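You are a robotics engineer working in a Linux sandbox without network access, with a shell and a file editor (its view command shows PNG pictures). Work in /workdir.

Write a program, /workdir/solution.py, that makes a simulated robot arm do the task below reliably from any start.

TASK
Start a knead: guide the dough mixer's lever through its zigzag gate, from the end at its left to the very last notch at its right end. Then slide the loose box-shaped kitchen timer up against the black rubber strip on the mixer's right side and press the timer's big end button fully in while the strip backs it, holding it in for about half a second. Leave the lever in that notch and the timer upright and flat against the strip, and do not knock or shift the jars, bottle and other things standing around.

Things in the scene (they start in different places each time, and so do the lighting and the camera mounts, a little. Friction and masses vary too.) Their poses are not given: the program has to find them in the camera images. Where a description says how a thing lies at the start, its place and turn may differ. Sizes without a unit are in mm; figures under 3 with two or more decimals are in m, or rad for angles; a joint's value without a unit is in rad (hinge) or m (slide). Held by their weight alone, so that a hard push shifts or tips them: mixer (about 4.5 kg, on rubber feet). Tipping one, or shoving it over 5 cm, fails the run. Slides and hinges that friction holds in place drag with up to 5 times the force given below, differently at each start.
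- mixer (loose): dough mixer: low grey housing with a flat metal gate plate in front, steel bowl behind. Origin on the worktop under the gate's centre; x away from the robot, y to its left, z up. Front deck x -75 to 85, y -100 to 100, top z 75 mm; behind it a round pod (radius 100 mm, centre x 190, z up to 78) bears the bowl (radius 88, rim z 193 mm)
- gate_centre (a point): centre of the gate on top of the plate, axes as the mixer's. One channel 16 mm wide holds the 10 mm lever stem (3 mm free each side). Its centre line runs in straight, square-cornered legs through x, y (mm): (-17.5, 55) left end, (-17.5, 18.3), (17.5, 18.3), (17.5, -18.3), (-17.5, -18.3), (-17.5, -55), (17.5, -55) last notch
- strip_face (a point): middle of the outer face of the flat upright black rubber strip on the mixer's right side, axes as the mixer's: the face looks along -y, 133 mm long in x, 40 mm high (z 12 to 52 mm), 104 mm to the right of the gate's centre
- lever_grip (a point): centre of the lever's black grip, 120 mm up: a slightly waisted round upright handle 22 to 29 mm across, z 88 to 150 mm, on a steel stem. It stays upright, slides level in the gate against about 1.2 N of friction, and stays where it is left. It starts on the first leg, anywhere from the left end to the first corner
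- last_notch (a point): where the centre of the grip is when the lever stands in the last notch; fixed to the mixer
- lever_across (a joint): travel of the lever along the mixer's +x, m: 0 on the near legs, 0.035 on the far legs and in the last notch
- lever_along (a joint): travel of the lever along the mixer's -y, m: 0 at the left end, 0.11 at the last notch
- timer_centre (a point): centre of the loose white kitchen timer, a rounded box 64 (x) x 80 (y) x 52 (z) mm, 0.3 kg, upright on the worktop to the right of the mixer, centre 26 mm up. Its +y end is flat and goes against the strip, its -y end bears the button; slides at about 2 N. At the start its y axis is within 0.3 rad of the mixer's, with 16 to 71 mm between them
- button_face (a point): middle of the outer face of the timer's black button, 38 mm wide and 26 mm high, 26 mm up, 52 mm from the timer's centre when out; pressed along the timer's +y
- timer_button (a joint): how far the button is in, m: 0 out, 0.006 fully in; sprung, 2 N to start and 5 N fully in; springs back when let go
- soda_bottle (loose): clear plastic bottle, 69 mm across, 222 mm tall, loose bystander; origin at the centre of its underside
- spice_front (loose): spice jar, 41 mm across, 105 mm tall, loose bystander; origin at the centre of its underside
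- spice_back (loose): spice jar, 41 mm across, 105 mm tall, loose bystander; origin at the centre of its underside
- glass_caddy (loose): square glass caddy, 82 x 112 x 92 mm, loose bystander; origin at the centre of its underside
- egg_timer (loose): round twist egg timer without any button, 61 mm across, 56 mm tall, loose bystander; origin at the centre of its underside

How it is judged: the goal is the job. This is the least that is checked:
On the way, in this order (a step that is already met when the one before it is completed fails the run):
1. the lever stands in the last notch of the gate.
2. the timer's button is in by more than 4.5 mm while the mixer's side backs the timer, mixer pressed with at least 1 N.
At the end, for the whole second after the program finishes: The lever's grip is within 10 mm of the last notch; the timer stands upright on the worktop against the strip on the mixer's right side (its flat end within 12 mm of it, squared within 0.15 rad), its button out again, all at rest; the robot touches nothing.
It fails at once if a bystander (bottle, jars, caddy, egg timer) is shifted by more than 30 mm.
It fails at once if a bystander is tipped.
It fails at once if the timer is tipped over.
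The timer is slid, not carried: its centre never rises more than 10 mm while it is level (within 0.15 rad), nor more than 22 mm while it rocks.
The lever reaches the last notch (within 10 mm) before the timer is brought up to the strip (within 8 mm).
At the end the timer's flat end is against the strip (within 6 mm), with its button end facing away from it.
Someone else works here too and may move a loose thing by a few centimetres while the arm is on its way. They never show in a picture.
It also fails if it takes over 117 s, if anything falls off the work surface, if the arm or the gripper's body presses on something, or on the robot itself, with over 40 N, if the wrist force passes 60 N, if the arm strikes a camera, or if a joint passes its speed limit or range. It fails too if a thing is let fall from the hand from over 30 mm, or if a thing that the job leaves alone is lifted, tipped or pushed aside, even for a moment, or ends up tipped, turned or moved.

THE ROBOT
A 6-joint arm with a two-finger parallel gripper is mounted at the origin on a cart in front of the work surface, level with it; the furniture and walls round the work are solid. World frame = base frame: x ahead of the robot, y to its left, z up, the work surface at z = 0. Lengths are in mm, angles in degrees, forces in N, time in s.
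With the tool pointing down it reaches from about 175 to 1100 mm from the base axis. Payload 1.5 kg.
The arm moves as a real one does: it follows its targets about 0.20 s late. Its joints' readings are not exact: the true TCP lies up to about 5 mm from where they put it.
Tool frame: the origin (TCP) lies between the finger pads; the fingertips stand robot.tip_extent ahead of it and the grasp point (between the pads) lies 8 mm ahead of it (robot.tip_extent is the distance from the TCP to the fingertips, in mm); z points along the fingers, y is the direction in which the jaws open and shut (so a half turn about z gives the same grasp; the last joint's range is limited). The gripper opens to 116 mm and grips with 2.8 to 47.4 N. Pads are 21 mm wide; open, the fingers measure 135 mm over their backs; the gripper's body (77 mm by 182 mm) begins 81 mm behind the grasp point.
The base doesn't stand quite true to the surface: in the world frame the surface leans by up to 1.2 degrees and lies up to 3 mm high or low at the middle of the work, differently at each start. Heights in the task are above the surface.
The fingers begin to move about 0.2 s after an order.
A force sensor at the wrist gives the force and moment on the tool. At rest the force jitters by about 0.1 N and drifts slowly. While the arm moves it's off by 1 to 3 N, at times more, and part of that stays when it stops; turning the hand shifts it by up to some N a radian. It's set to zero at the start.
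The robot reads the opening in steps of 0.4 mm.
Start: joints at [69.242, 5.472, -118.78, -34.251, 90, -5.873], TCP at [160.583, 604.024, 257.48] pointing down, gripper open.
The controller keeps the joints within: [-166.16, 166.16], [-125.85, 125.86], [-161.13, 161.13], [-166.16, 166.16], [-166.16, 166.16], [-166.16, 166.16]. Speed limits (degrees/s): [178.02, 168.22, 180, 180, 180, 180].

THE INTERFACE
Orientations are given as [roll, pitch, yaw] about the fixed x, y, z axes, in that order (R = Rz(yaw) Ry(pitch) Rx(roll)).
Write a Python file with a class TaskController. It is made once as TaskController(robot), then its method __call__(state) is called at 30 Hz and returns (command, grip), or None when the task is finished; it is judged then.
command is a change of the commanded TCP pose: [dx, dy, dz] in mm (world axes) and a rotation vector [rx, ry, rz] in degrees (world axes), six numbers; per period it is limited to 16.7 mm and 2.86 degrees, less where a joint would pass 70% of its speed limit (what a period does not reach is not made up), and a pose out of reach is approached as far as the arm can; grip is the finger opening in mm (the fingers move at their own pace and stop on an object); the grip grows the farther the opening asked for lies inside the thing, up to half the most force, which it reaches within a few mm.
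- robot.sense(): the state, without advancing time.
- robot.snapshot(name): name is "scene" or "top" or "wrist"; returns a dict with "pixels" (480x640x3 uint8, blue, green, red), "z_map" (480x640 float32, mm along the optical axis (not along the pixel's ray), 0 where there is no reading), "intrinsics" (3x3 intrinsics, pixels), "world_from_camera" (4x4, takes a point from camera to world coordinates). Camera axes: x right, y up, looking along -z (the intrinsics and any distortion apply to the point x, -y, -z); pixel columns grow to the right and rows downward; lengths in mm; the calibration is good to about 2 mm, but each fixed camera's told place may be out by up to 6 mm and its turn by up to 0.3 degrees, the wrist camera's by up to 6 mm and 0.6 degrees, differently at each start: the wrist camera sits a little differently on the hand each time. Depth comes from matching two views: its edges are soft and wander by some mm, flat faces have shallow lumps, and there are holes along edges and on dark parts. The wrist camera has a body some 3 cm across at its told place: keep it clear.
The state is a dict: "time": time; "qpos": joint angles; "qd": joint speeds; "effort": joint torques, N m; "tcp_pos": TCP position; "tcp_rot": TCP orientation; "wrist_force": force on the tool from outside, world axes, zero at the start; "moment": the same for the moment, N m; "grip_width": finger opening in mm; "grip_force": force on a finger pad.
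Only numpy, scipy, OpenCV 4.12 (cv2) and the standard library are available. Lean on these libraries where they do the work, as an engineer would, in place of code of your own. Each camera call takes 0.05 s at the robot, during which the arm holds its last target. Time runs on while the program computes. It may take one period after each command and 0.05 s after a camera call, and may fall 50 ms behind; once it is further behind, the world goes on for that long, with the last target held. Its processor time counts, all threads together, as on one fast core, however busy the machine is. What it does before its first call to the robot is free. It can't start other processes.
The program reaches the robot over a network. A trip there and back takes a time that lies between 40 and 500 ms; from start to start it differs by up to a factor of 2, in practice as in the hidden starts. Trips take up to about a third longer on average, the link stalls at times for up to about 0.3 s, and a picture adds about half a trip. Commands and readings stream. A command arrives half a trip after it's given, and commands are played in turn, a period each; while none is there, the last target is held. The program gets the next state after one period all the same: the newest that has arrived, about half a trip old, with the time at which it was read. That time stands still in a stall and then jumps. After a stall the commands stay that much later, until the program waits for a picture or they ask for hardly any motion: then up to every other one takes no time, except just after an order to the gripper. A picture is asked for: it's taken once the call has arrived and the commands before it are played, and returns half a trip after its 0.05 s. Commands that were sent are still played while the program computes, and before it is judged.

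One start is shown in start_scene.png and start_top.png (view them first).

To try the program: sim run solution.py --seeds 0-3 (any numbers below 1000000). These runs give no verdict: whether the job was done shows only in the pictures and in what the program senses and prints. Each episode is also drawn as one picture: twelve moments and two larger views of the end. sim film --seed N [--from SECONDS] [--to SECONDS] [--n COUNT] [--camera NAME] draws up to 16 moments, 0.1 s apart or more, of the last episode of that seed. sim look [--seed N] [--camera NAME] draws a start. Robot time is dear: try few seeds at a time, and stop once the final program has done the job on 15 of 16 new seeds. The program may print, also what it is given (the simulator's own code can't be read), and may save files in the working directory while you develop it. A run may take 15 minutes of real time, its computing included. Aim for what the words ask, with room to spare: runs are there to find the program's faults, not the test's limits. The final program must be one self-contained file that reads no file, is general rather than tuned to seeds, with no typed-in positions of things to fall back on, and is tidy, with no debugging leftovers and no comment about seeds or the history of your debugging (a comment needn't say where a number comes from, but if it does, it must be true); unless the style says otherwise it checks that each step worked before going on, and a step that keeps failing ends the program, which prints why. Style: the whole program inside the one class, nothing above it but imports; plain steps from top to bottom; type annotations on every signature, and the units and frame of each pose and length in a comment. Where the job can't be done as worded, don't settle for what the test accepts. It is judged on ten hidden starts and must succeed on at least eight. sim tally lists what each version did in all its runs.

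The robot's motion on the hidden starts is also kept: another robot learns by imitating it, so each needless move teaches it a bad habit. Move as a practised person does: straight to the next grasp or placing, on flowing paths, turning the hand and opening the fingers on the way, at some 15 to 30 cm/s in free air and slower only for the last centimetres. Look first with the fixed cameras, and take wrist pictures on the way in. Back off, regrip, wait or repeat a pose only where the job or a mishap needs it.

View /workdir/start_scene.png

View /workdir/start_top.png

```bash
cd /workdir; ls -la; sim --help; sim run --help; sim look --help; sim film --help; nproc; python3 -c "import matplotlib; print(1)"
```

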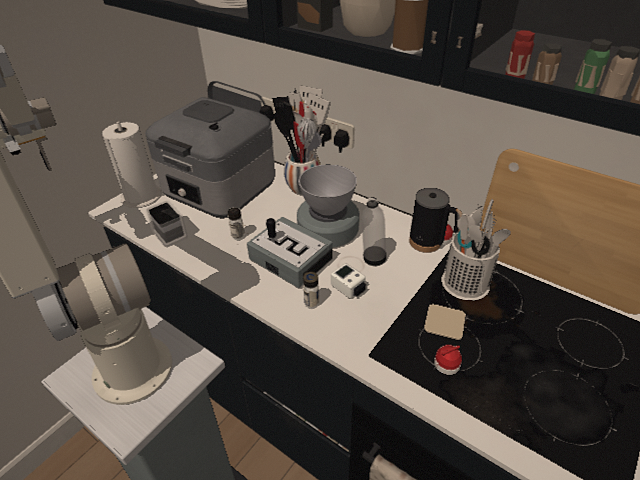

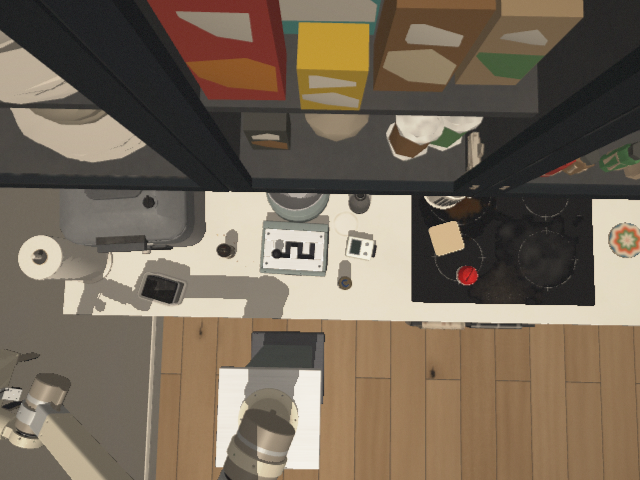

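```text
total 888
drwxr-xr-x  3 agent agent   4096 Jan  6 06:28 .
drwxr-xr-x 23 root  root    4096 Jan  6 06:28 ..
drwxr-xr-x  2 agent agent   4096 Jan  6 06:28 pics
-rw-r--r--  1 agent agent 475820 Jan  1  1970 start_scene.png
-rw-r--r--  1 agent agent 417111 Jan  1  1970 start_top.png
usage: sim [-h] {run,look,film,tally} ...

positional arguments:
  {run,look,film,tally}

options:
  -h, --help            show this help message and exit
usage: sim run [-h] [--seeds SEEDS] [--film] program

positional arguments:
  program

options:
  -h, --help     show this help message and exit
  --seeds SEEDS
  --film
usage: sim look [-h] [--seed SEED] [--camera CAMERA]

options:
  -h, --help       show this help message and exit
  --seed SEED
  --camera CAMERA
usage: sim film [-h] [--seed SEED] [--from START] [--to STOP] [--n N]
                [--camera CAMERA]

options:
  -h, --help       show this help message and exit
  --seed SEED
  --from START
  --to STOP
  --n N
  --camera CAMERA
4
Traceback (most recent call last):
  File "<string>", line 1, in <module>
    import matplotlib; print(1)
    ^^^^^^^^^^^^^^^^^
ModuleNotFoundError: No module named 'matplotlib'
```

```bash
cd /workdir; for s in 1 2 3; do sim look --seed $s --camera top; done; sim look --seed 1 --camera wrist; sim look --seed 1 --camera scene; ls pics; sim tally
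```

```text
picture: /workdir/pics/look_1.png
picture: /workdir/pics/look_2.png
picture: /workdir/pics/look_3.png
picture: /workdir/pics/look_4.png
picture: /workdir/pics/look_5.png
look_1.png
look_2.png
look_3.png
look_4.png
look_5.png
no runs yet
```

View /workdir/pics/look_1.png

View /workdir/pics/look_2.png

View /workdir/pics/look_3.png

View /workdir/pics/look_4.png

View /workdir/pics/look_5.png

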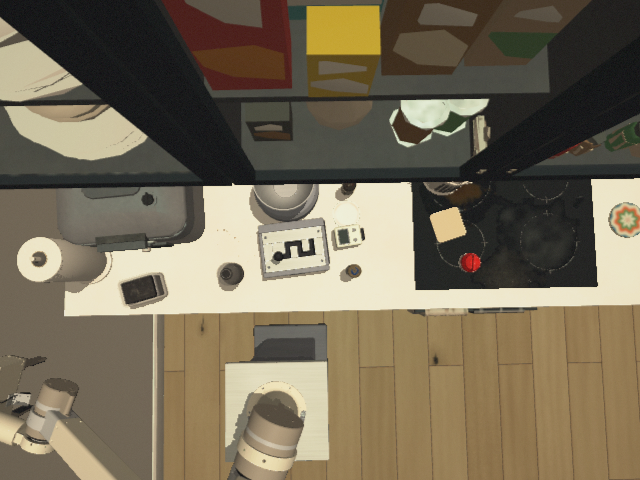

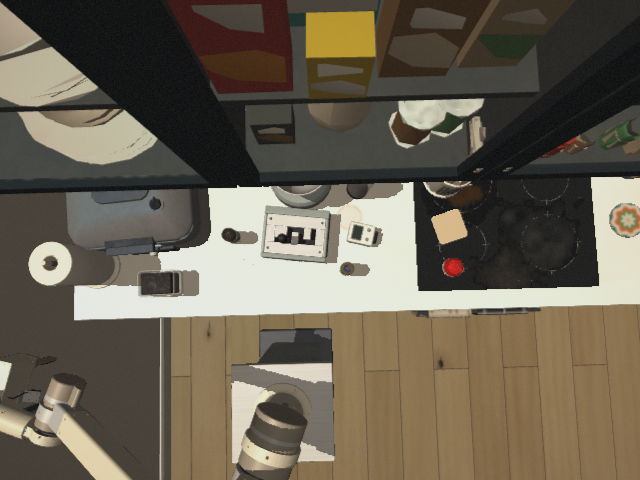

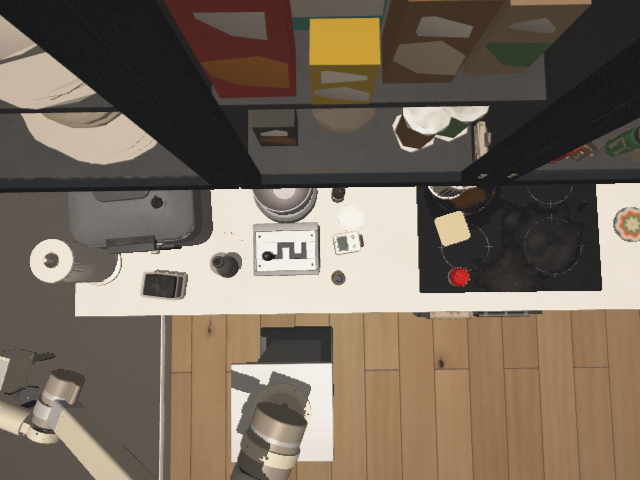

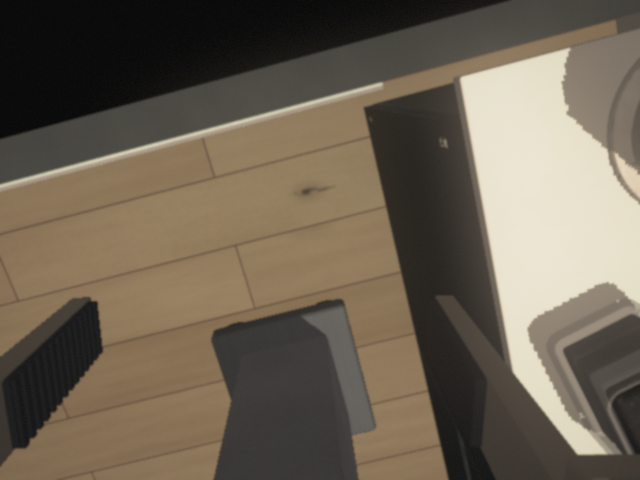

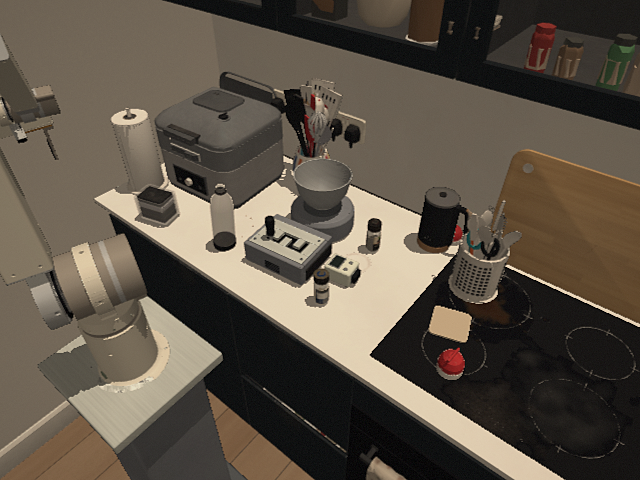

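```bash
cd /workdir; mkdir -p data; cat > probe0.py <<'E'
import numpy as np, pickle, os, time
class TaskController:
    def __init__(s, robot):
        s.r=robot
    def __call__(s, st):
        print(st, s.r.tip_extent, [a for a in dir(s.r) if not a.startswith('_')])
        d={}
        for n in ('top','scene','wrist'):
            d[n]=s.r.snapshot(n); print(n, s.r.sense()['time'], d[n]['intrinsics'], d[n]['world_from_camera'], d[n].keys())
        d['st']=st
        k=len(os.listdir('data'))
        pickle.dump(d,open(f'data/s{k}.pkl','wb'))
        return None
E
sim run probe0.py --seeds 0-1; ls data
```

```text
seed 0: ran (2.22 s)
  peaks (forces smoothed over 0.04 s; joint_speed as a share of its limit): {'wrist_N': 0.03, 'joint_speed': 0.0}
  printed:
    {'time': 0.0, 'qpos': array([  69.24169664,    5.50171584, -118.82084546,  -34.23279245,
             90.00044013,   -5.87354275]), 'qd': array([ 0.08555112, -0.04911192, -0.1663592 , -0.073512  , -0.16487142,
           -0.00387345]), 'effort': array([-1.69761543e-02, -2.09873207e+01,  2.05567423e+01, -2.35846767e+00,
           -8.26491344e-03,  2.05180051e-03]), 'tcp_pos': array([160.42679397, 603.60661436, 256.6878292 ]), 'tcp_rot': array([-1.79990376e+02,  8.92525429e-02,  7.51152465e+01]), 'wrist_force': array([0., 0., 0.]), 'moment': array([-7.34159324e-05, -1.03298562e-03,  6.24863747e-04]), 'grip_force': 0.0, 'grip_width': 116.12800000000001} 19.0 ['IKError', 'sense', 'snapshot', 'tip_extent']
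    top 0.2083 [[453.97741418   0.         318.69494643]
     [  0.         453.97741418 238.65546611]
     [  0.           0.           1.        ]] [[ 2.66760749e-03  9.95677962e-01 -9.28346890e-02  4.29272032e+02]
     [-9.99952430e-01  1.78499480e-03 -9.58909451e-03 -1.29993976e+02]
     [-9.38194065e-03  9.28558528e-02  9.95635360e-01  1.44253567e+03]
     [ 0.00000000e+00  0.00000000e+00  0.00000000e+00  1.00000000e+00]] dict_keys(['pixels', 'z_map', 'intrinsics', 'world_from_camera'])
    scene 0.5167 [[476.92544075   0.         316.09523224]
     [  0.         476.92544075 231.35240408]
     [  0.           0.           1.        ]] [[ 6.17996176e-01  5.21755472e-01 -5.88091790e-01 -2.60071749e+02]
     [-7.85391376e-01  3.76206062e-01 -4.91558121e-01 -8.05723237e+02]
     [-3.52294427e-02  7.65663259e-01  6.42276156e-01  9.57781831e+02]
     [ 0.00000000e+00  0.00000000e+00  0.00000000e+00  1.00000000e+00]] dict_keys(['pixels', 'z_map', 'intrinsics', 'world_from_camera'])
    wrist 0.85 [[538.7999001    0.         309.71927814]
     [  0.         538.7999001  237.28126917]
     [  0.           0.           1.        ]] [[ 9.66555525e-01  2.47674933e-01  6.65397974e-02  1.93435150e+02]
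     [-2.56457433e-01  9.33503708e-01  2.50600103e-01  6.74960467e+02]
     [-4.77836820e-05 -2.59283540e-01  9.65801244e-01  4.16949285e+02]
     [ 0.00000000e+00  0.00000000e+00  0.00000000e+00  1.00000000e+00]] dict_keys(['pixels', 'z_map', 'intrinsics', 'world_from_camera'])
seed 1: ran (2.15 s)
  peaks (forces smoothed over 0.04 s; joint_speed as a share of its limit): {'wrist_N': 0.02, 'joint_speed': 0.0}
  printed:
    {'time': 0.0, 'qpos': array([  69.24256624,    5.50132054, -118.82161449,  -34.23304117,
             90.00088496,   -5.87264939]), 'qd': array([-0.03200053,  0.02984946, -0.17146571, -0.00529315,  0.18310676,
            0.15514349]), 'effort': array([-3.74059718e-01, -2.04457730e+01,  2.07672790e+01, -2.37273952e+00,
           -1.26477086e-02,  4.71955924e-03]), 'tcp_pos': array([160.41405228, 603.60447247, 256.68511524]), 'tcp_rot': array([-1.79989922e+02,  8.93315318e-02,  7.51152228e+01]), 'wrist_force': array([0., 0., 0.]), 'moment': array([0.01197289, 0.00798147, 0.00451152]), 'grip_force': 0.0, 'grip_width': 116.12800000000001} 19.0 ['IKError', 'sense', 'snapshot', 'tip_extent']
    top 0.2167 [[453.97741418   0.         318.69494643]
     [  0.         453.97741418 238.65546611]
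     [  0.           0.           1.        ]] [[-1.91789184e-02  9.98425153e-01 -5.27198616e-02  4.52329860e+02]
     [-9.99795278e-01 -1.88117999e-02  7.45104068e-03 -1.23054235e+02]
     [ 6.44755094e-03  5.28519716e-02  9.98581543e-01  1.43680129e+03]
     [ 0.00000000e+00  0.00000000e+00  0.00000000e+00  1.00000000e+00]] dict_keys(['pixels', 'z_map', 'intrinsics', 'world_from_camera'])
    scene 0.4667 [[476.92544075   0.         316.09523224]
     [  0.         476.92544075 231.35240408]
     [  0.           0.           1.        ]] [[ 6.28179540e-01  5.13793778e-01 -5.84299939e-01 -2.28139087e+02]
     [-7.77956524e-01  4.02020267e-01 -4.82869911e-01 -7.75573452e+02]
     [-1.31951381e-02  7.57888949e-01  6.52250128e-01  9.78427132e+02]
     [ 0.00000000e+00  0.00000000e+00  0.00000000e+00  1.00000000e+00]] dict_keys(['pixels', 'z_map', 'intrinsics', 'world_from_camera'])
    wrist 0.725 [[538.7999001    0.         309.71927814]
     [  0.         538.7999001  237.28126917]
     [  0.           0.           1.        ]] [[ 9.66557867e-01  2.47665564e-01  6.65406461e-02  1.93428178e+02]
     [-2.56448604e-01  9.33507984e-01  2.50593212e-01  6.74958792e+02]
     [-5.29151367e-05 -2.59277096e-01  9.65802974e-01  4.16948868e+02]
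     [ 0.00000000e+00  0.00000000e+00  0.00000000e+00  1.00000000e+00]] dict_keys(['pixels', 'z_map', 'intrinsics', 'world_from_camera'])
2 run
s0.pkl
s1.pkl
```

```bash
cd /workdir; cat > util.py <<'E'
import numpy as np, cv2, pickle
def cloud(s):
    z=s['z_map'];K=s['intrinsics'];T=s['world_from_camera']
    v,u=np.mgrid[:480,:640]
    p=np.stack([(u-K[0,2])/K[0,0]*z,-(v-K[1,2])/K[1,1]*z,-z],-1)
    return p@T[:3,:3].T+T[:3,3], z>0
def ortho(s,x=(250,850),y=(-450,650),r=1.5,zr=(-10,250),k=1):
    P,ok=cloud(s);p=P[ok];c=s['pixels'][ok]
    m=(p[:,2]<zr[1]+100)&(p[:,2]>-50);p=p[m];c=c[m]
    o=np.argsort(p[:,2]);p=p[o];c=c[o]
    H=int((x[1]-x[0])/r);W=int((y[1]-y[0])/r)
    a=np.zeros((H,W,3),np.uint8);b=a.copy()
    col=cv2.applyColorMap(np.clip((p[:,2]-zr[0])/(zr[1]-zr[0])*255,0,255).astype(np.uint8)[:,None],cv2.COLORMAP_TURBO)[:,0]
    for di in range(k):
      for dj in range(k):
        i=((x[1]-p[:,0])/r).astype(int)+di;j=((y[1]-p[:,1])/r).astype(int)+dj
        m=(i>=0)&(i<H)&(j>=0)&(j<W)
        a[i[m],j[m]]=c[m];b[i[m],j[m]]=col[m]
    return a,b
E
python3 -c "
from util import *
d=pickle.load(open('data/s1.pkl','rb'))
a=np.vstack([np.hstack(ortho(d[n],k=2)) for n in ('top','scene')]);cv2.imwrite('pics/o.png',a)
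P,ok=cloud(d['top']);z=np.where(ok,P[...,2],-10)
c=cv2.applyColorMap(np.clip((z+10)/160*255,0,255).astype(np.uint8),cv2.COLORMAP_TURBO)
a=np.vstack([cv2.resize(i[170:310,200:400],None,fx=5,fy=5,interpolation=cv2.INTER_NEAREST) for i in (d['top']['pixels'],c)])
P,ok=cloud(d['scene']);z=np.where(ok,P[...,2],-10)
c=cv2.applyColorMap(np.clip((z+10)/160*255,0,255).astype(np.uint8),cv2.COLORMAP_TURBO)
b=np.vstack([cv2.resize(i[170:310,200:400],None,fx=5,fy=5,interpolation=cv2.INTER_NEAREST) for i in (d['scene']['pixels'],c)])
cv2.imwrite('pics/o2.png',np.hstack([a,b]))
from scipy.spatial.transform import Rotation as R
st=d['st'];T=np.eye(4);T[:3,:3]=R.from_euler('xyz',st['tcp_rot'],degrees=True).as_matrix();T[:3,3]=st['tcp_pos']
print(np.round(np.linalg.inv(T)@d['wrist']['world_from_camera'],3))
"
```

View /workdir/pics/o.png

View /workdir/pics/o2.png

```text
[[   0.       0.966    0.258   77.189]
 [   1.      -0.      -0.      13.545]
 [  -0.       0.258   -0.966 -160.384]
 [   0.       0.       0.       1.   ]]
```

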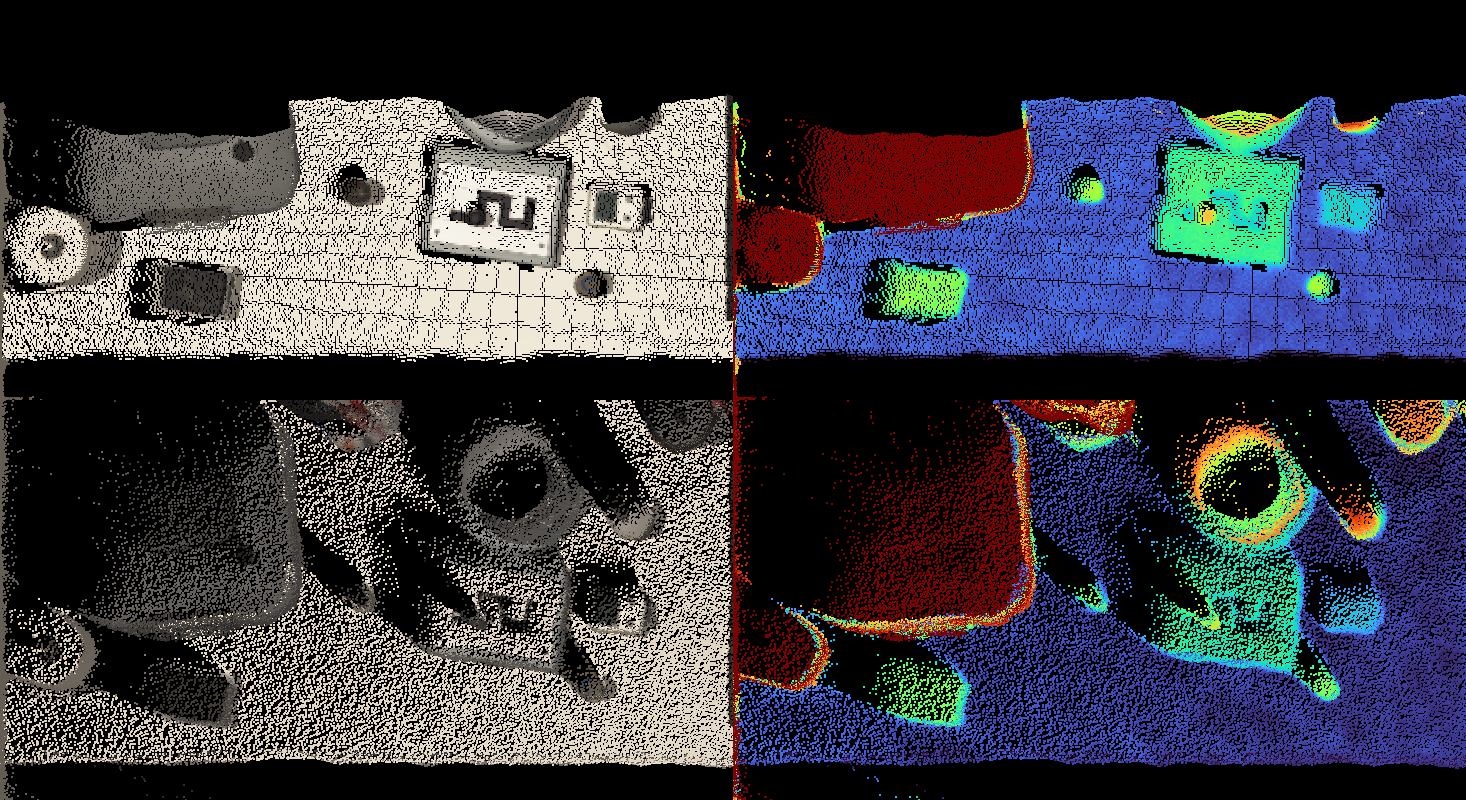

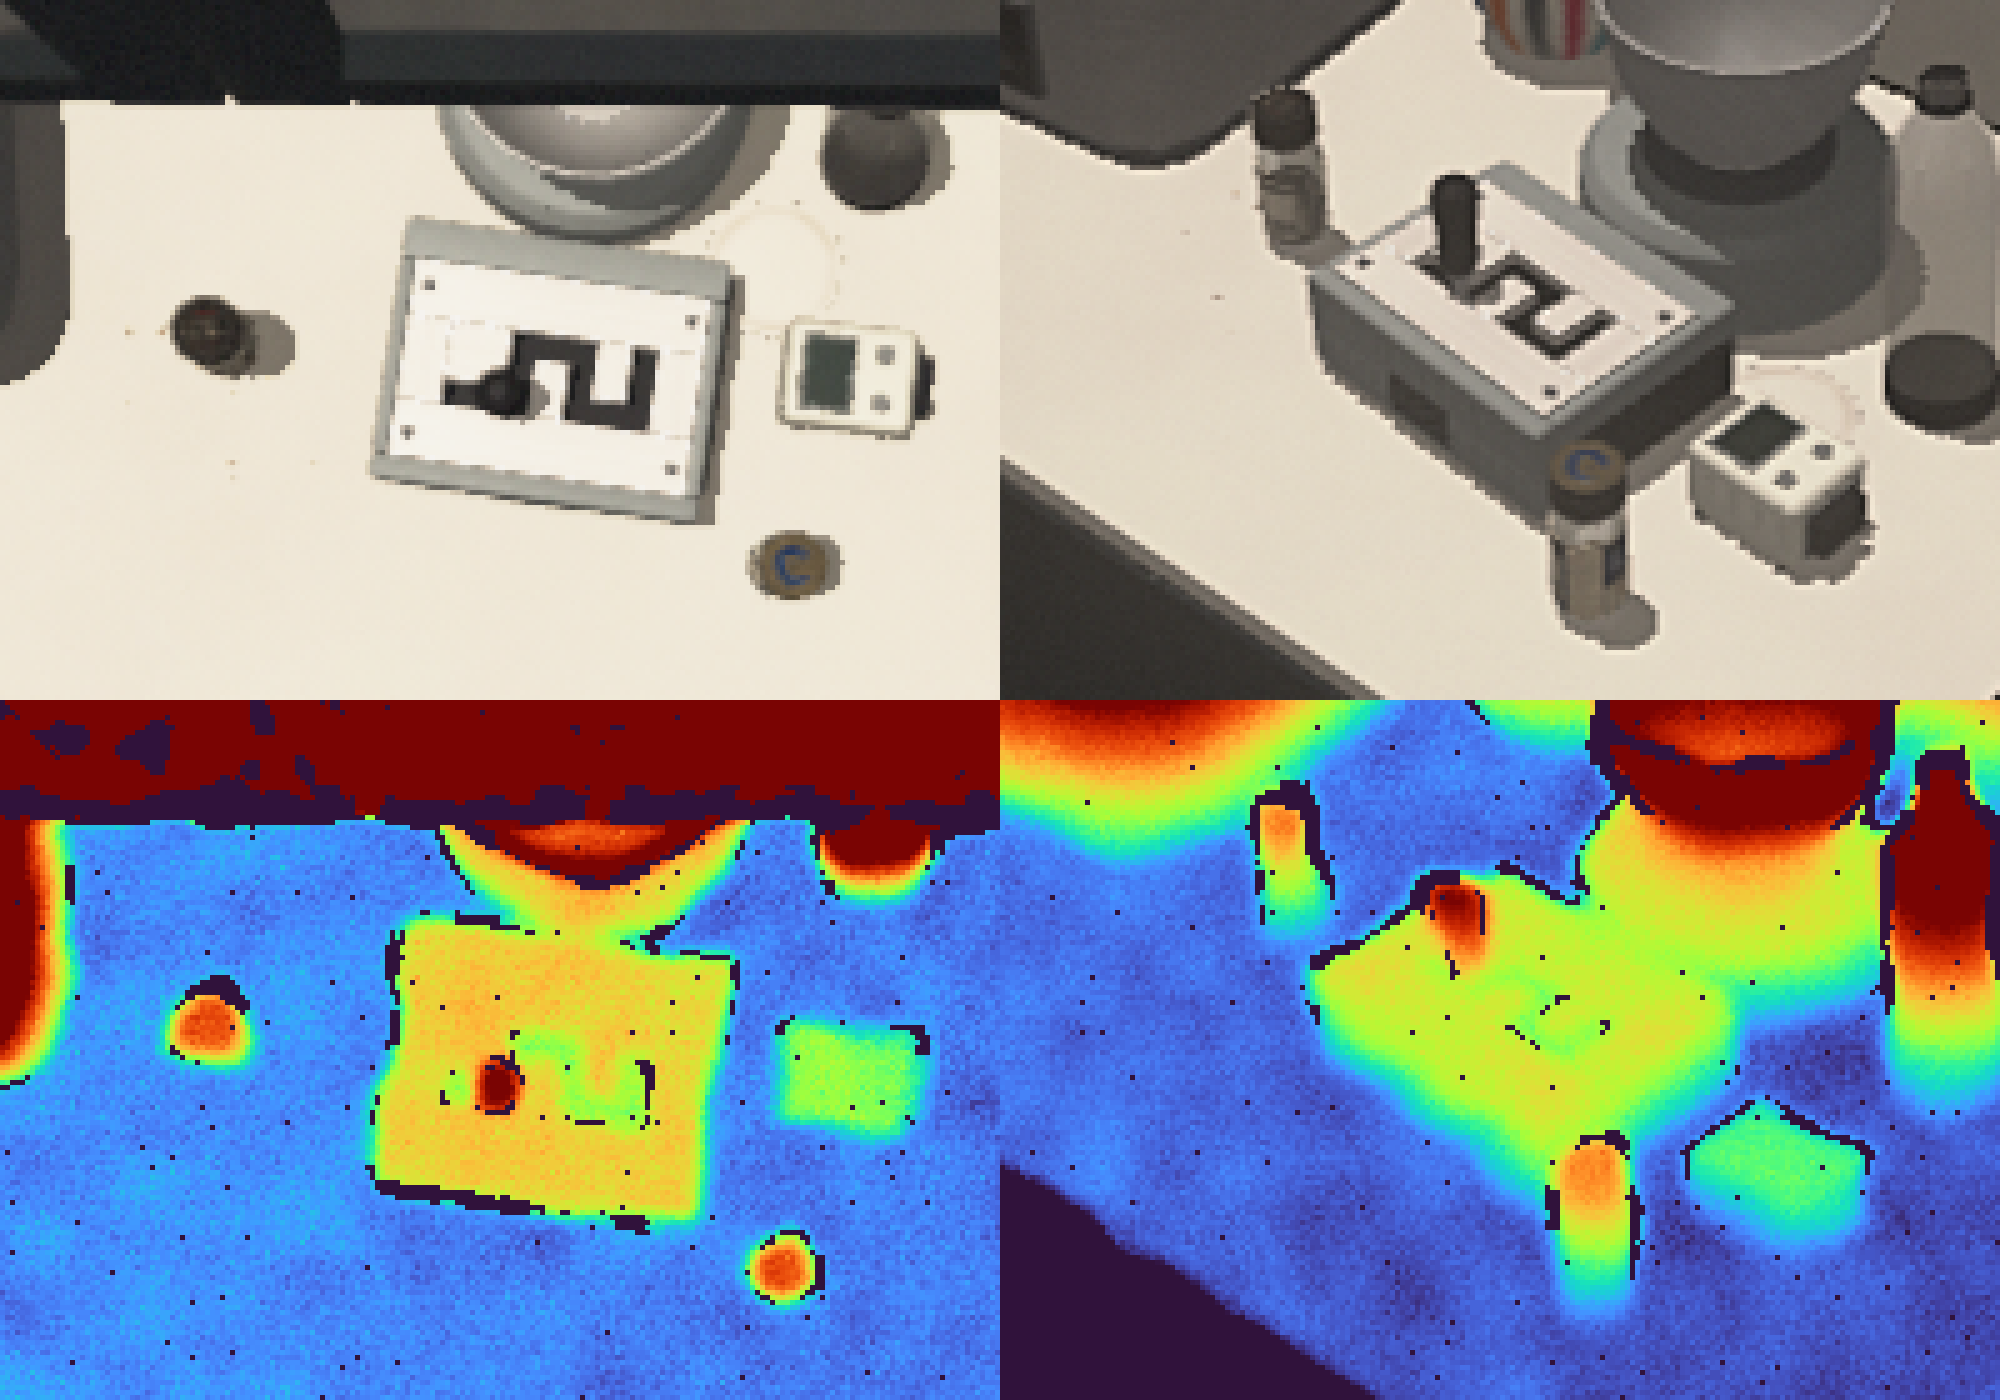

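```bash
cd /workdir; for s in $(seq 4 23); do sim look --seed $s --camera top >/dev/null; done; ls pics | wc -l
python3 -c "
from util import *
ims=[cv2.resize(cv2.imread(f'pics/look_{i}.png')[170:310,200:400],None,fx=2,fy=2,interpolation=cv2.INTER_CUBIC) for i in range(6,26)]
cv2.imwrite('pics/m.png',np.vstack([np.hstack(ims[i:i+4]) for i in range(0,20,4)]))
d=pickle.load(open('data/s1.pkl','rb'))
im=np.zeros((1100,1300,3),np.uint8)
for n,c in (('scene',(0,255,0)),('top',(0,0,255))):
  P,ok=cloud(d[n]);p=P[ok];p=p[(abs(p[:,1]+100)<250)]
  i=(1000-p[:,2]).astype(int);j=(p[:,0]+200).astype(int);m=(i>=0)&(i<1100)&(j>=0)&(j<1300);im[i[m],j[m]]=c
for k in range(0,1300,100): im[:,k]=80;im[min(k,1099)]=80
cv2.imwrite('pics/side.png',im)
w=d['wrist'];z=w['z_map']
c=cv2.applyColorMap(np.clip((z-80)/200*255,0,255).astype(np.uint8),cv2.COLORMAP_TURBO)
w2=pickle.load(open('data/s0.pkl','rb'))['wrist'];c2=cv2.applyColorMap(np.clip((w2['z_map']-80)/200*255,0,255).astype(np.uint8),cv2.COLORMAP_TURBO)
cv2.imwrite('pics/w.png',np.vstack([np.hstack([w['pixels'],c]),np.hstack([w2['pixels'],c2])]))
"
```

View /workdir/pics/m.png

View /workdir/pics/side.png

View /workdir/pics/w.png

```text
27
```

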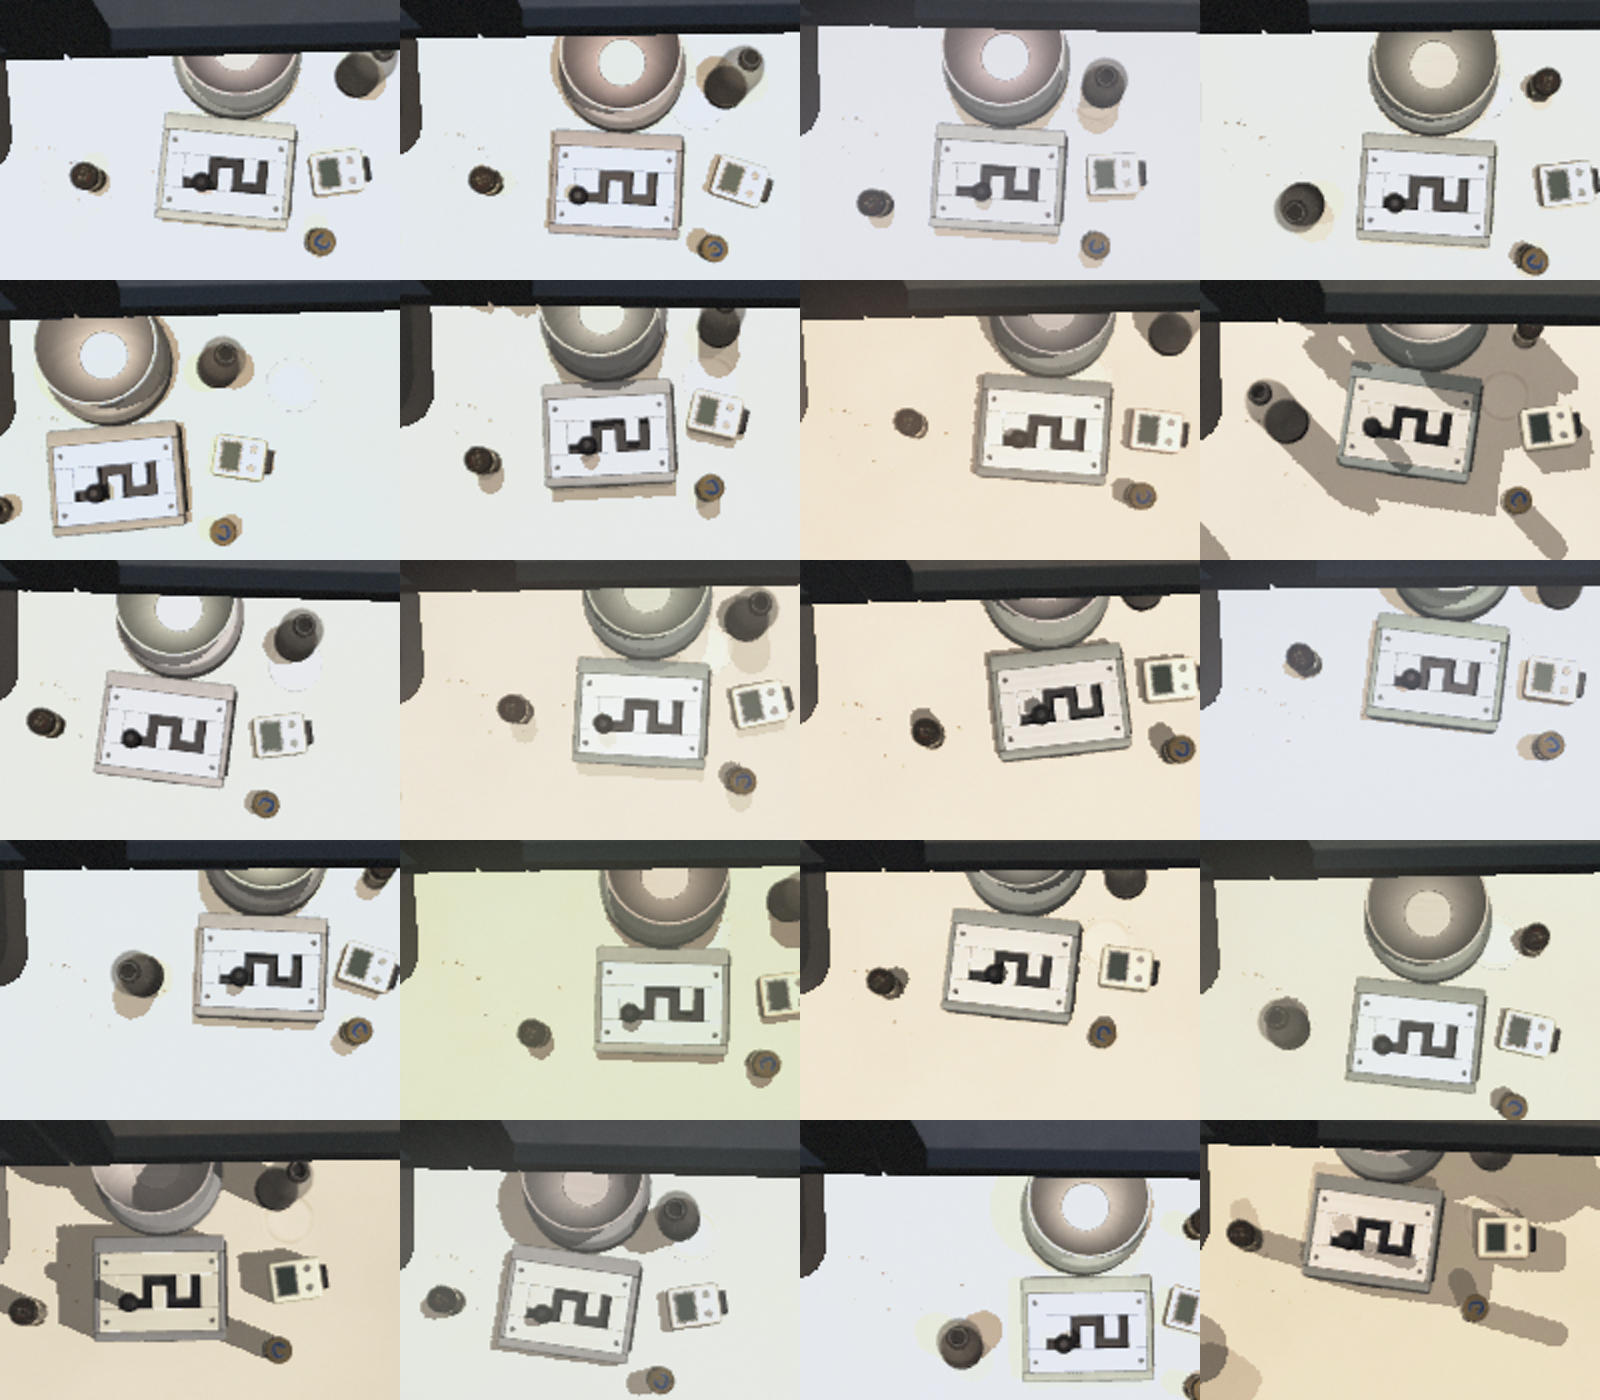

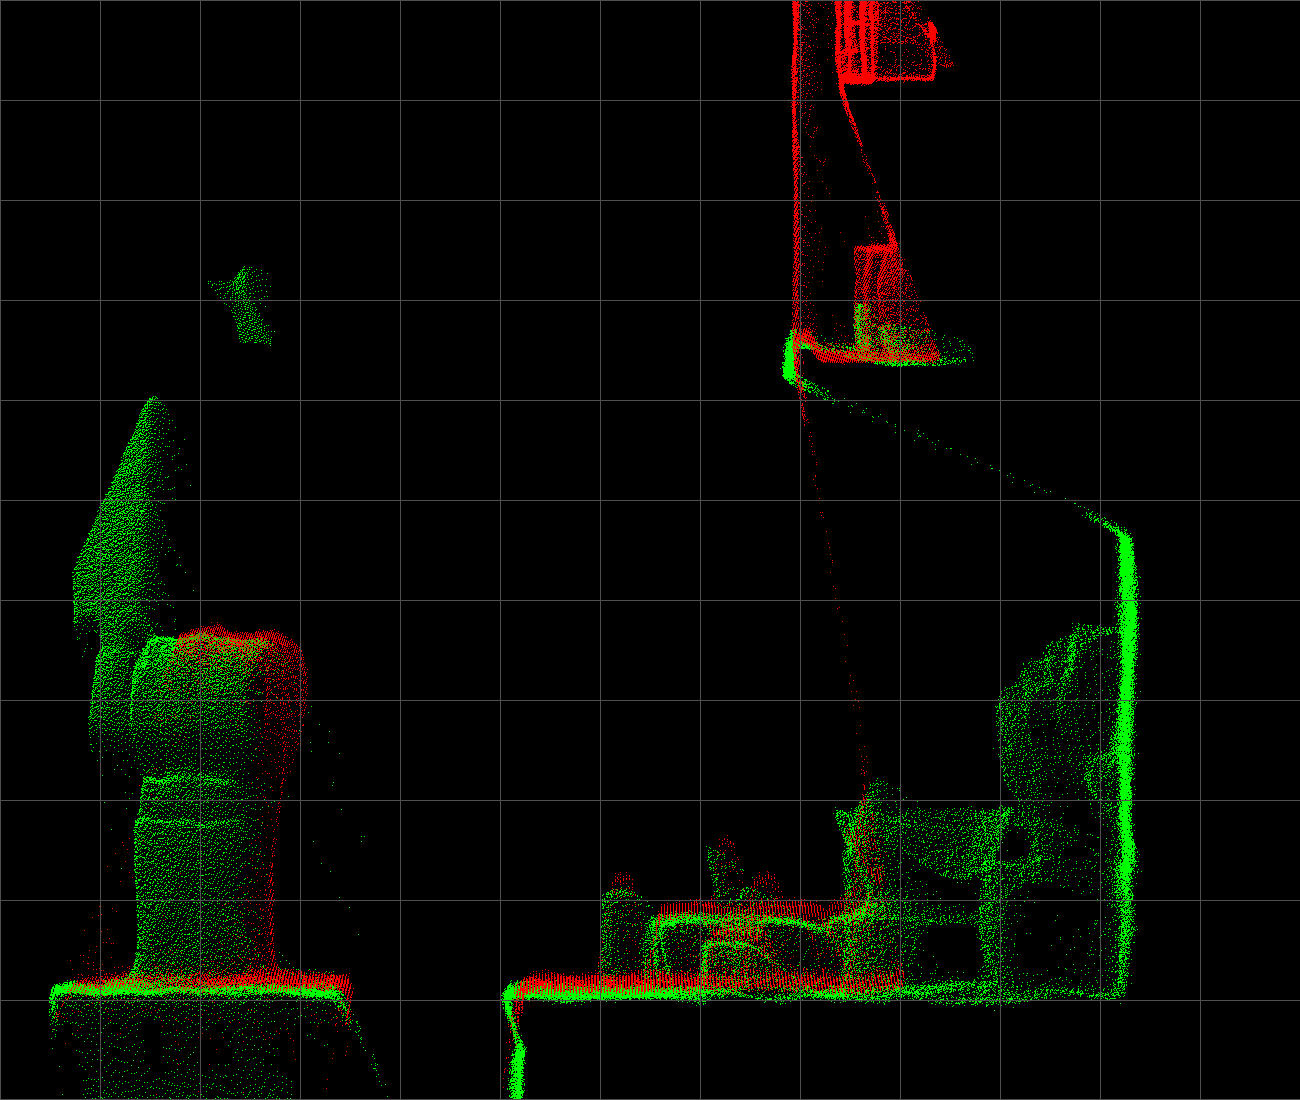

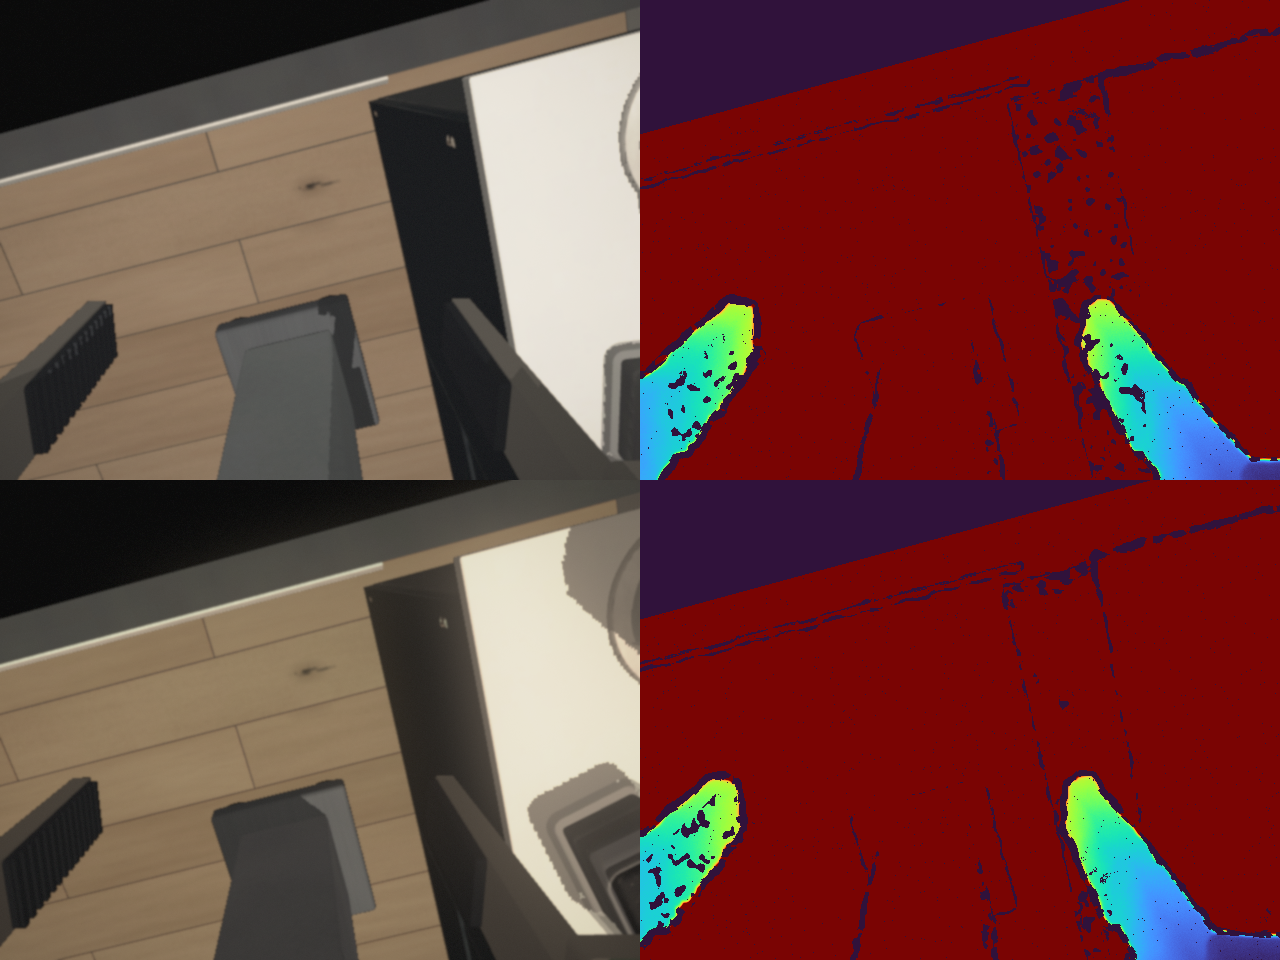

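```bash
cd /workdir; cat >> util.py <<'E'
from scipy.spatial.transform import Rotation as R
def tcpT(st):
    T=np.eye(4);T[:3,:3]=R.from_euler('xyz',st['tcp_rot'],degrees=True).as_matrix();T[:3,3]=st['tcp_pos'];return T
def plot(sets,xr,yr,s,g):
    im=np.zeros((int((yr[1]-yr[0])*s),int((xr[1]-xr[0])*s),3),np.uint8)
    for k in range(-2000,2000,g):
        if xr[0]<=k<xr[1]: im[:,int((k-xr[0])*s)]=60 if k else 140;cv2.putText(im,str(k),(int((k-xr[0])*s),10),0,.35,(255,255,255))
        if yr[0]<k<=yr[1]: im[int((yr[1]-k)*s)]=60 if k else 140;cv2.putText(im,str(k),(0,int((yr[1]-k)*s)),0,.35,(255,255,255))
    for x,y,c in sets:
        i=((yr[1]-y)*s).astype(int);j=((x-xr[0])*s).astype(int);m=(i>=0)&(i<im.shape[0])&(j>=0)&(j<im.shape[1]);im[i[m],j[m]]=c
    return im
E
python3 -c "
from util import *
A=[];B=[];C=[];D=[]
for k,c in ((0,(0,255,0)),(1,(0,0,255))):
  d=pickle.load(open(f'data/s{k}.pkl','rb'));T=tcpT(d['st'])
  P,ok=cloud(d['wrist']);p=(P[ok]-T[:3,3])@T[:3,:3];p=p[p[:,2]<40]
  A.append((p[:,1],-p[:,2],c));B.append((p[:,0],-p[:,2],c))
for n,c in (('top',(0,0,255)),('scene',(0,255,0))):
  P,ok=cloud(d[n]);p=(P[ok]-T[:3,3])@T[:3,:3];p=p[(p[:,2]<40)&(abs(p[:,1])<250)]
  C.append((p[:,0],-p[:,2],c));p=p[p[:,0]>-120];D.append((p[:,1],-p[:,2],c))
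cv2.imwrite('pics/f.png',np.hstack([plot(A,(-110,110),(-30,120),5,10),plot(B,(-40,60),(-30,120),5,10)]))
cv2.imwrite('pics/g.png',np.hstack([plot(C,(-700,200),(-100,600),1.2,50),plot(D,(-250,250),(-100,600),1.2,50)]))
"
```

View /workdir/pics/f.png

View /workdir/pics/g.png

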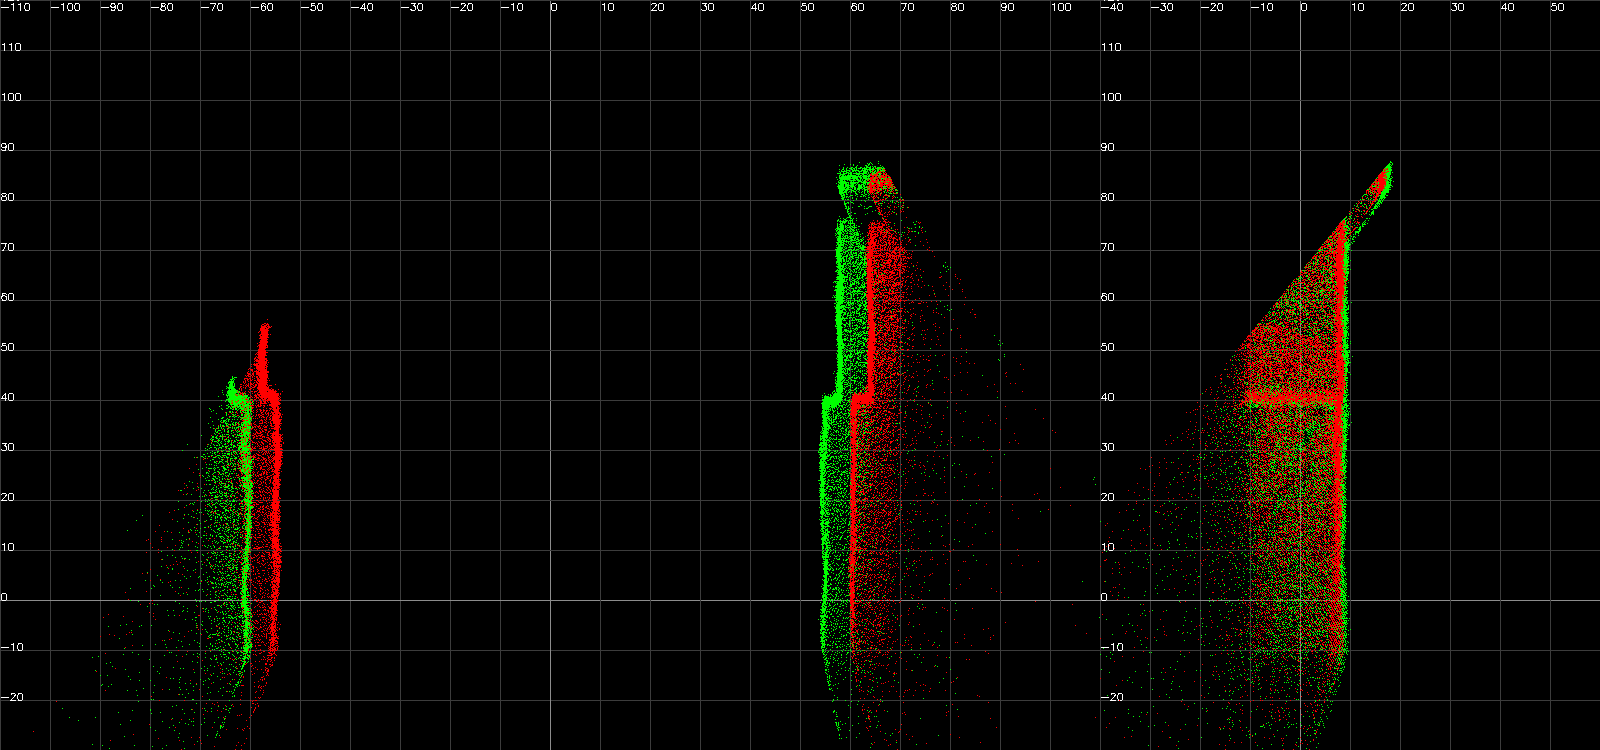

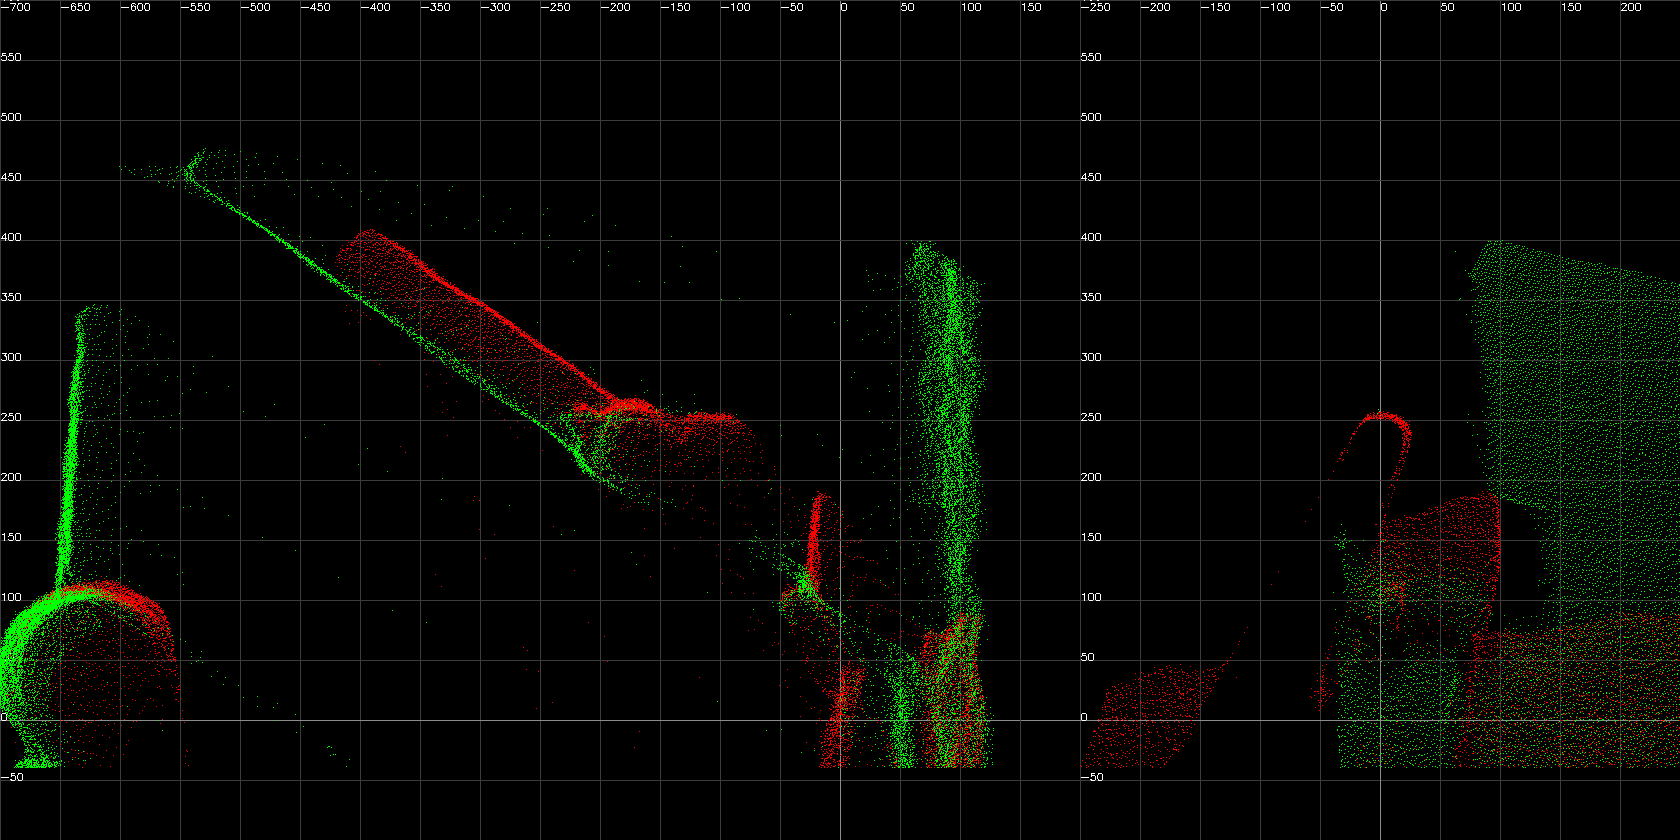

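```bash
cd /workdir; cat > probe1.py <<'E'
import numpy as np, pickle, os, cv2
from scipy.spatial.transform import Rotation as R
from scipy import ndimage as ndi
class TaskController:
    def __init__(s, robot):
        s.r=robot; s.g=s.run(); s.log=[]
    def __call__(s, st):
        s.st=st; s.log.append(st)
        return next(s.g,None)
    def go(s,p,yaw,pitch,T,grip,via=None):
        p0=s.p.copy();R0=s.R;R1=R.from_euler('ZYX',[yaw,pitch,180],degrees=True);rv=(R1*R0.inv()).as_rotvec();n=int(T*30)
        c=(p0+p)/2 if via is None else via
        for k in range(1,n+1):
            u=k/n;u=u*u*(3-2*u);q=(1-u)**2*p0+2*u*(1-u)*c+u*u*p;Rq=R.from_rotvec(rv*u)*R0
            d=np.r_[q-s.p,(Rq*s.R.inv()).as_rotvec(degrees=True)];s.p=q;s.R=Rq
            yield d,grip
    def run(s):
        d={};s.p=s.st['tcp_pos'].copy();s.R=R.from_euler('xyz',s.st['tcp_rot'],degrees=True)
        t=d['top']=s.r.snapshot('top')
        z=t['z_map'];K=t['intrinsics'];T=t['world_from_camera'];v,u=np.mgrid[:480,:640]
        P=np.stack([(u-K[0,2])/K[0,0]*z,-(v-K[1,2])/K[1,1]*z,-z],-1)@T[:3,:3].T+T[:3,3]
        z0=np.median(P[(abs(P[...,2])<30)&(P[...,0]>330)][:,2])
        m=(abs(P[...,2]-z0-75)<14).astype(np.float32)
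        b=cv2.blur(m,(68,54));i,j=np.unravel_index(b.argmax(),b.shape);c=P[i,j].copy();c[2]=0;print(c,z0)
        yield from s.go(c+[-22,35,205],0,0,3.2,70,c+[-120,100,330])
        d['w1']=s.r.snapshot('wrist');d['w1']['st']=s.r.sense()
        yield from s.go(c+[-15,-150,200],0,0,1.3,0)
        d['w2']=s.r.snapshot('wrist');d['w2']['st']=s.r.sense()
        yield from s.go(c+[0,-270,120],0,-12,1.3,0,c+[0,-270,200])
        d['w3']=s.r.snapshot('wrist');d['w3']['st']=s.r.sense()
        d['scene']=s.r.snapshot('scene');d['log']=s.log;d['c']=c
        pickle.dump(d,open(f'data/p{int(c[0])}_{int(c[1])}.pkl','wb'))
E
sim run probe1.py --seeds 4-9; ls data pics
```

```text
seed 4: ran (9.73 s)
  peaks (forces smoothed over 0.04 s; joint_speed as a share of its limit): {'wrist_N': 0.91, 'joint_speed': 0.33}
  printed:
    [ 510.76310661 -115.95715777    0.        ] -2.57104102023186
seed 5: ran (9.5 s)
  peaks (forces smoothed over 0.04 s; joint_speed as a share of its limit): {'wrist_N': 1.27, 'joint_speed': 0.33}
  printed:
    [479.12833191 -95.01213751   0.        ] -11.762374199166857
seed 6: ran (8.99 s)
  peaks (forces smoothed over 0.04 s; joint_speed as a share of its limit): {'wrist_N': 1.46, 'joint_speed': 0.33}
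  printed:
    [469.35231311 -79.9088859    0.        ] -1.1772222438036124
seed 7: ran (8.92 s)
  peaks (forces smoothed over 0.04 s; joint_speed as a share of its limit): {'wrist_N': 1.4, 'joint_speed': 0.38}
  printed:
    [ 453.82558876 -134.89181096    0.        ] 2.3225166453948987
seed 8: ran (8.84 s)
  peaks (forces smoothed over 0.04 s; joint_speed as a share of its limit): {'wrist_N': 1.1, 'joint_speed': 0.23}
  printed:
    [462.49094098  47.38874018   0.        ] 7.854470006451038
seed 9: ran (9.19 s)
  peaks (forces smoothed over 0.04 s; joint_speed as a share of its limit): {'wrist_N': 0.87, 'joint_speed': 0.31}
  printed:
    [530.31965991 -66.6706267    0.        ] 7.474450741969463
seed 4 drawn, picture: /workdir/pics/film_8_4.png
seed 5 drawn, picture: /workdir/pics/film_8_5.png
seed 6 drawn, picture: /workdir/pics/film_8_6.png
seed 7 drawn, picture: /workdir/pics/film_8_7.png
seed 8 drawn, picture: /workdir/pics/film_8_8.png
seed 9 drawn, picture: /workdir/pics/film_8_9.png
6 run
data:
p453_-134.pkl
p462_47.pkl
p469_-79.pkl
p479_-95.pkl
p510_-115.pkl
p530_-66.pkl
s0.pkl
s1.pkl

pics:
f.png
film_8_4.png
film_8_5.png
film_8_6.png
film_8_7.png
film_8_8.png
film_8_9.png
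g.png
look_1.png
look_10.png
look_11.png
look_12.png
look_13.png
look_14.png
look_15.png
look_16.png
look_17.png
look_18.png
look_19.png
look_2.png
look_20.png
look_21.png
look_22.png
look_23.png
look_24.png
look_25.png
look_3.png
look_4.png
look_5.png
look_6.png
look_7.png
look_8.png
look_9.png
m.png
o.png
o2.png
side.png
w.png
```

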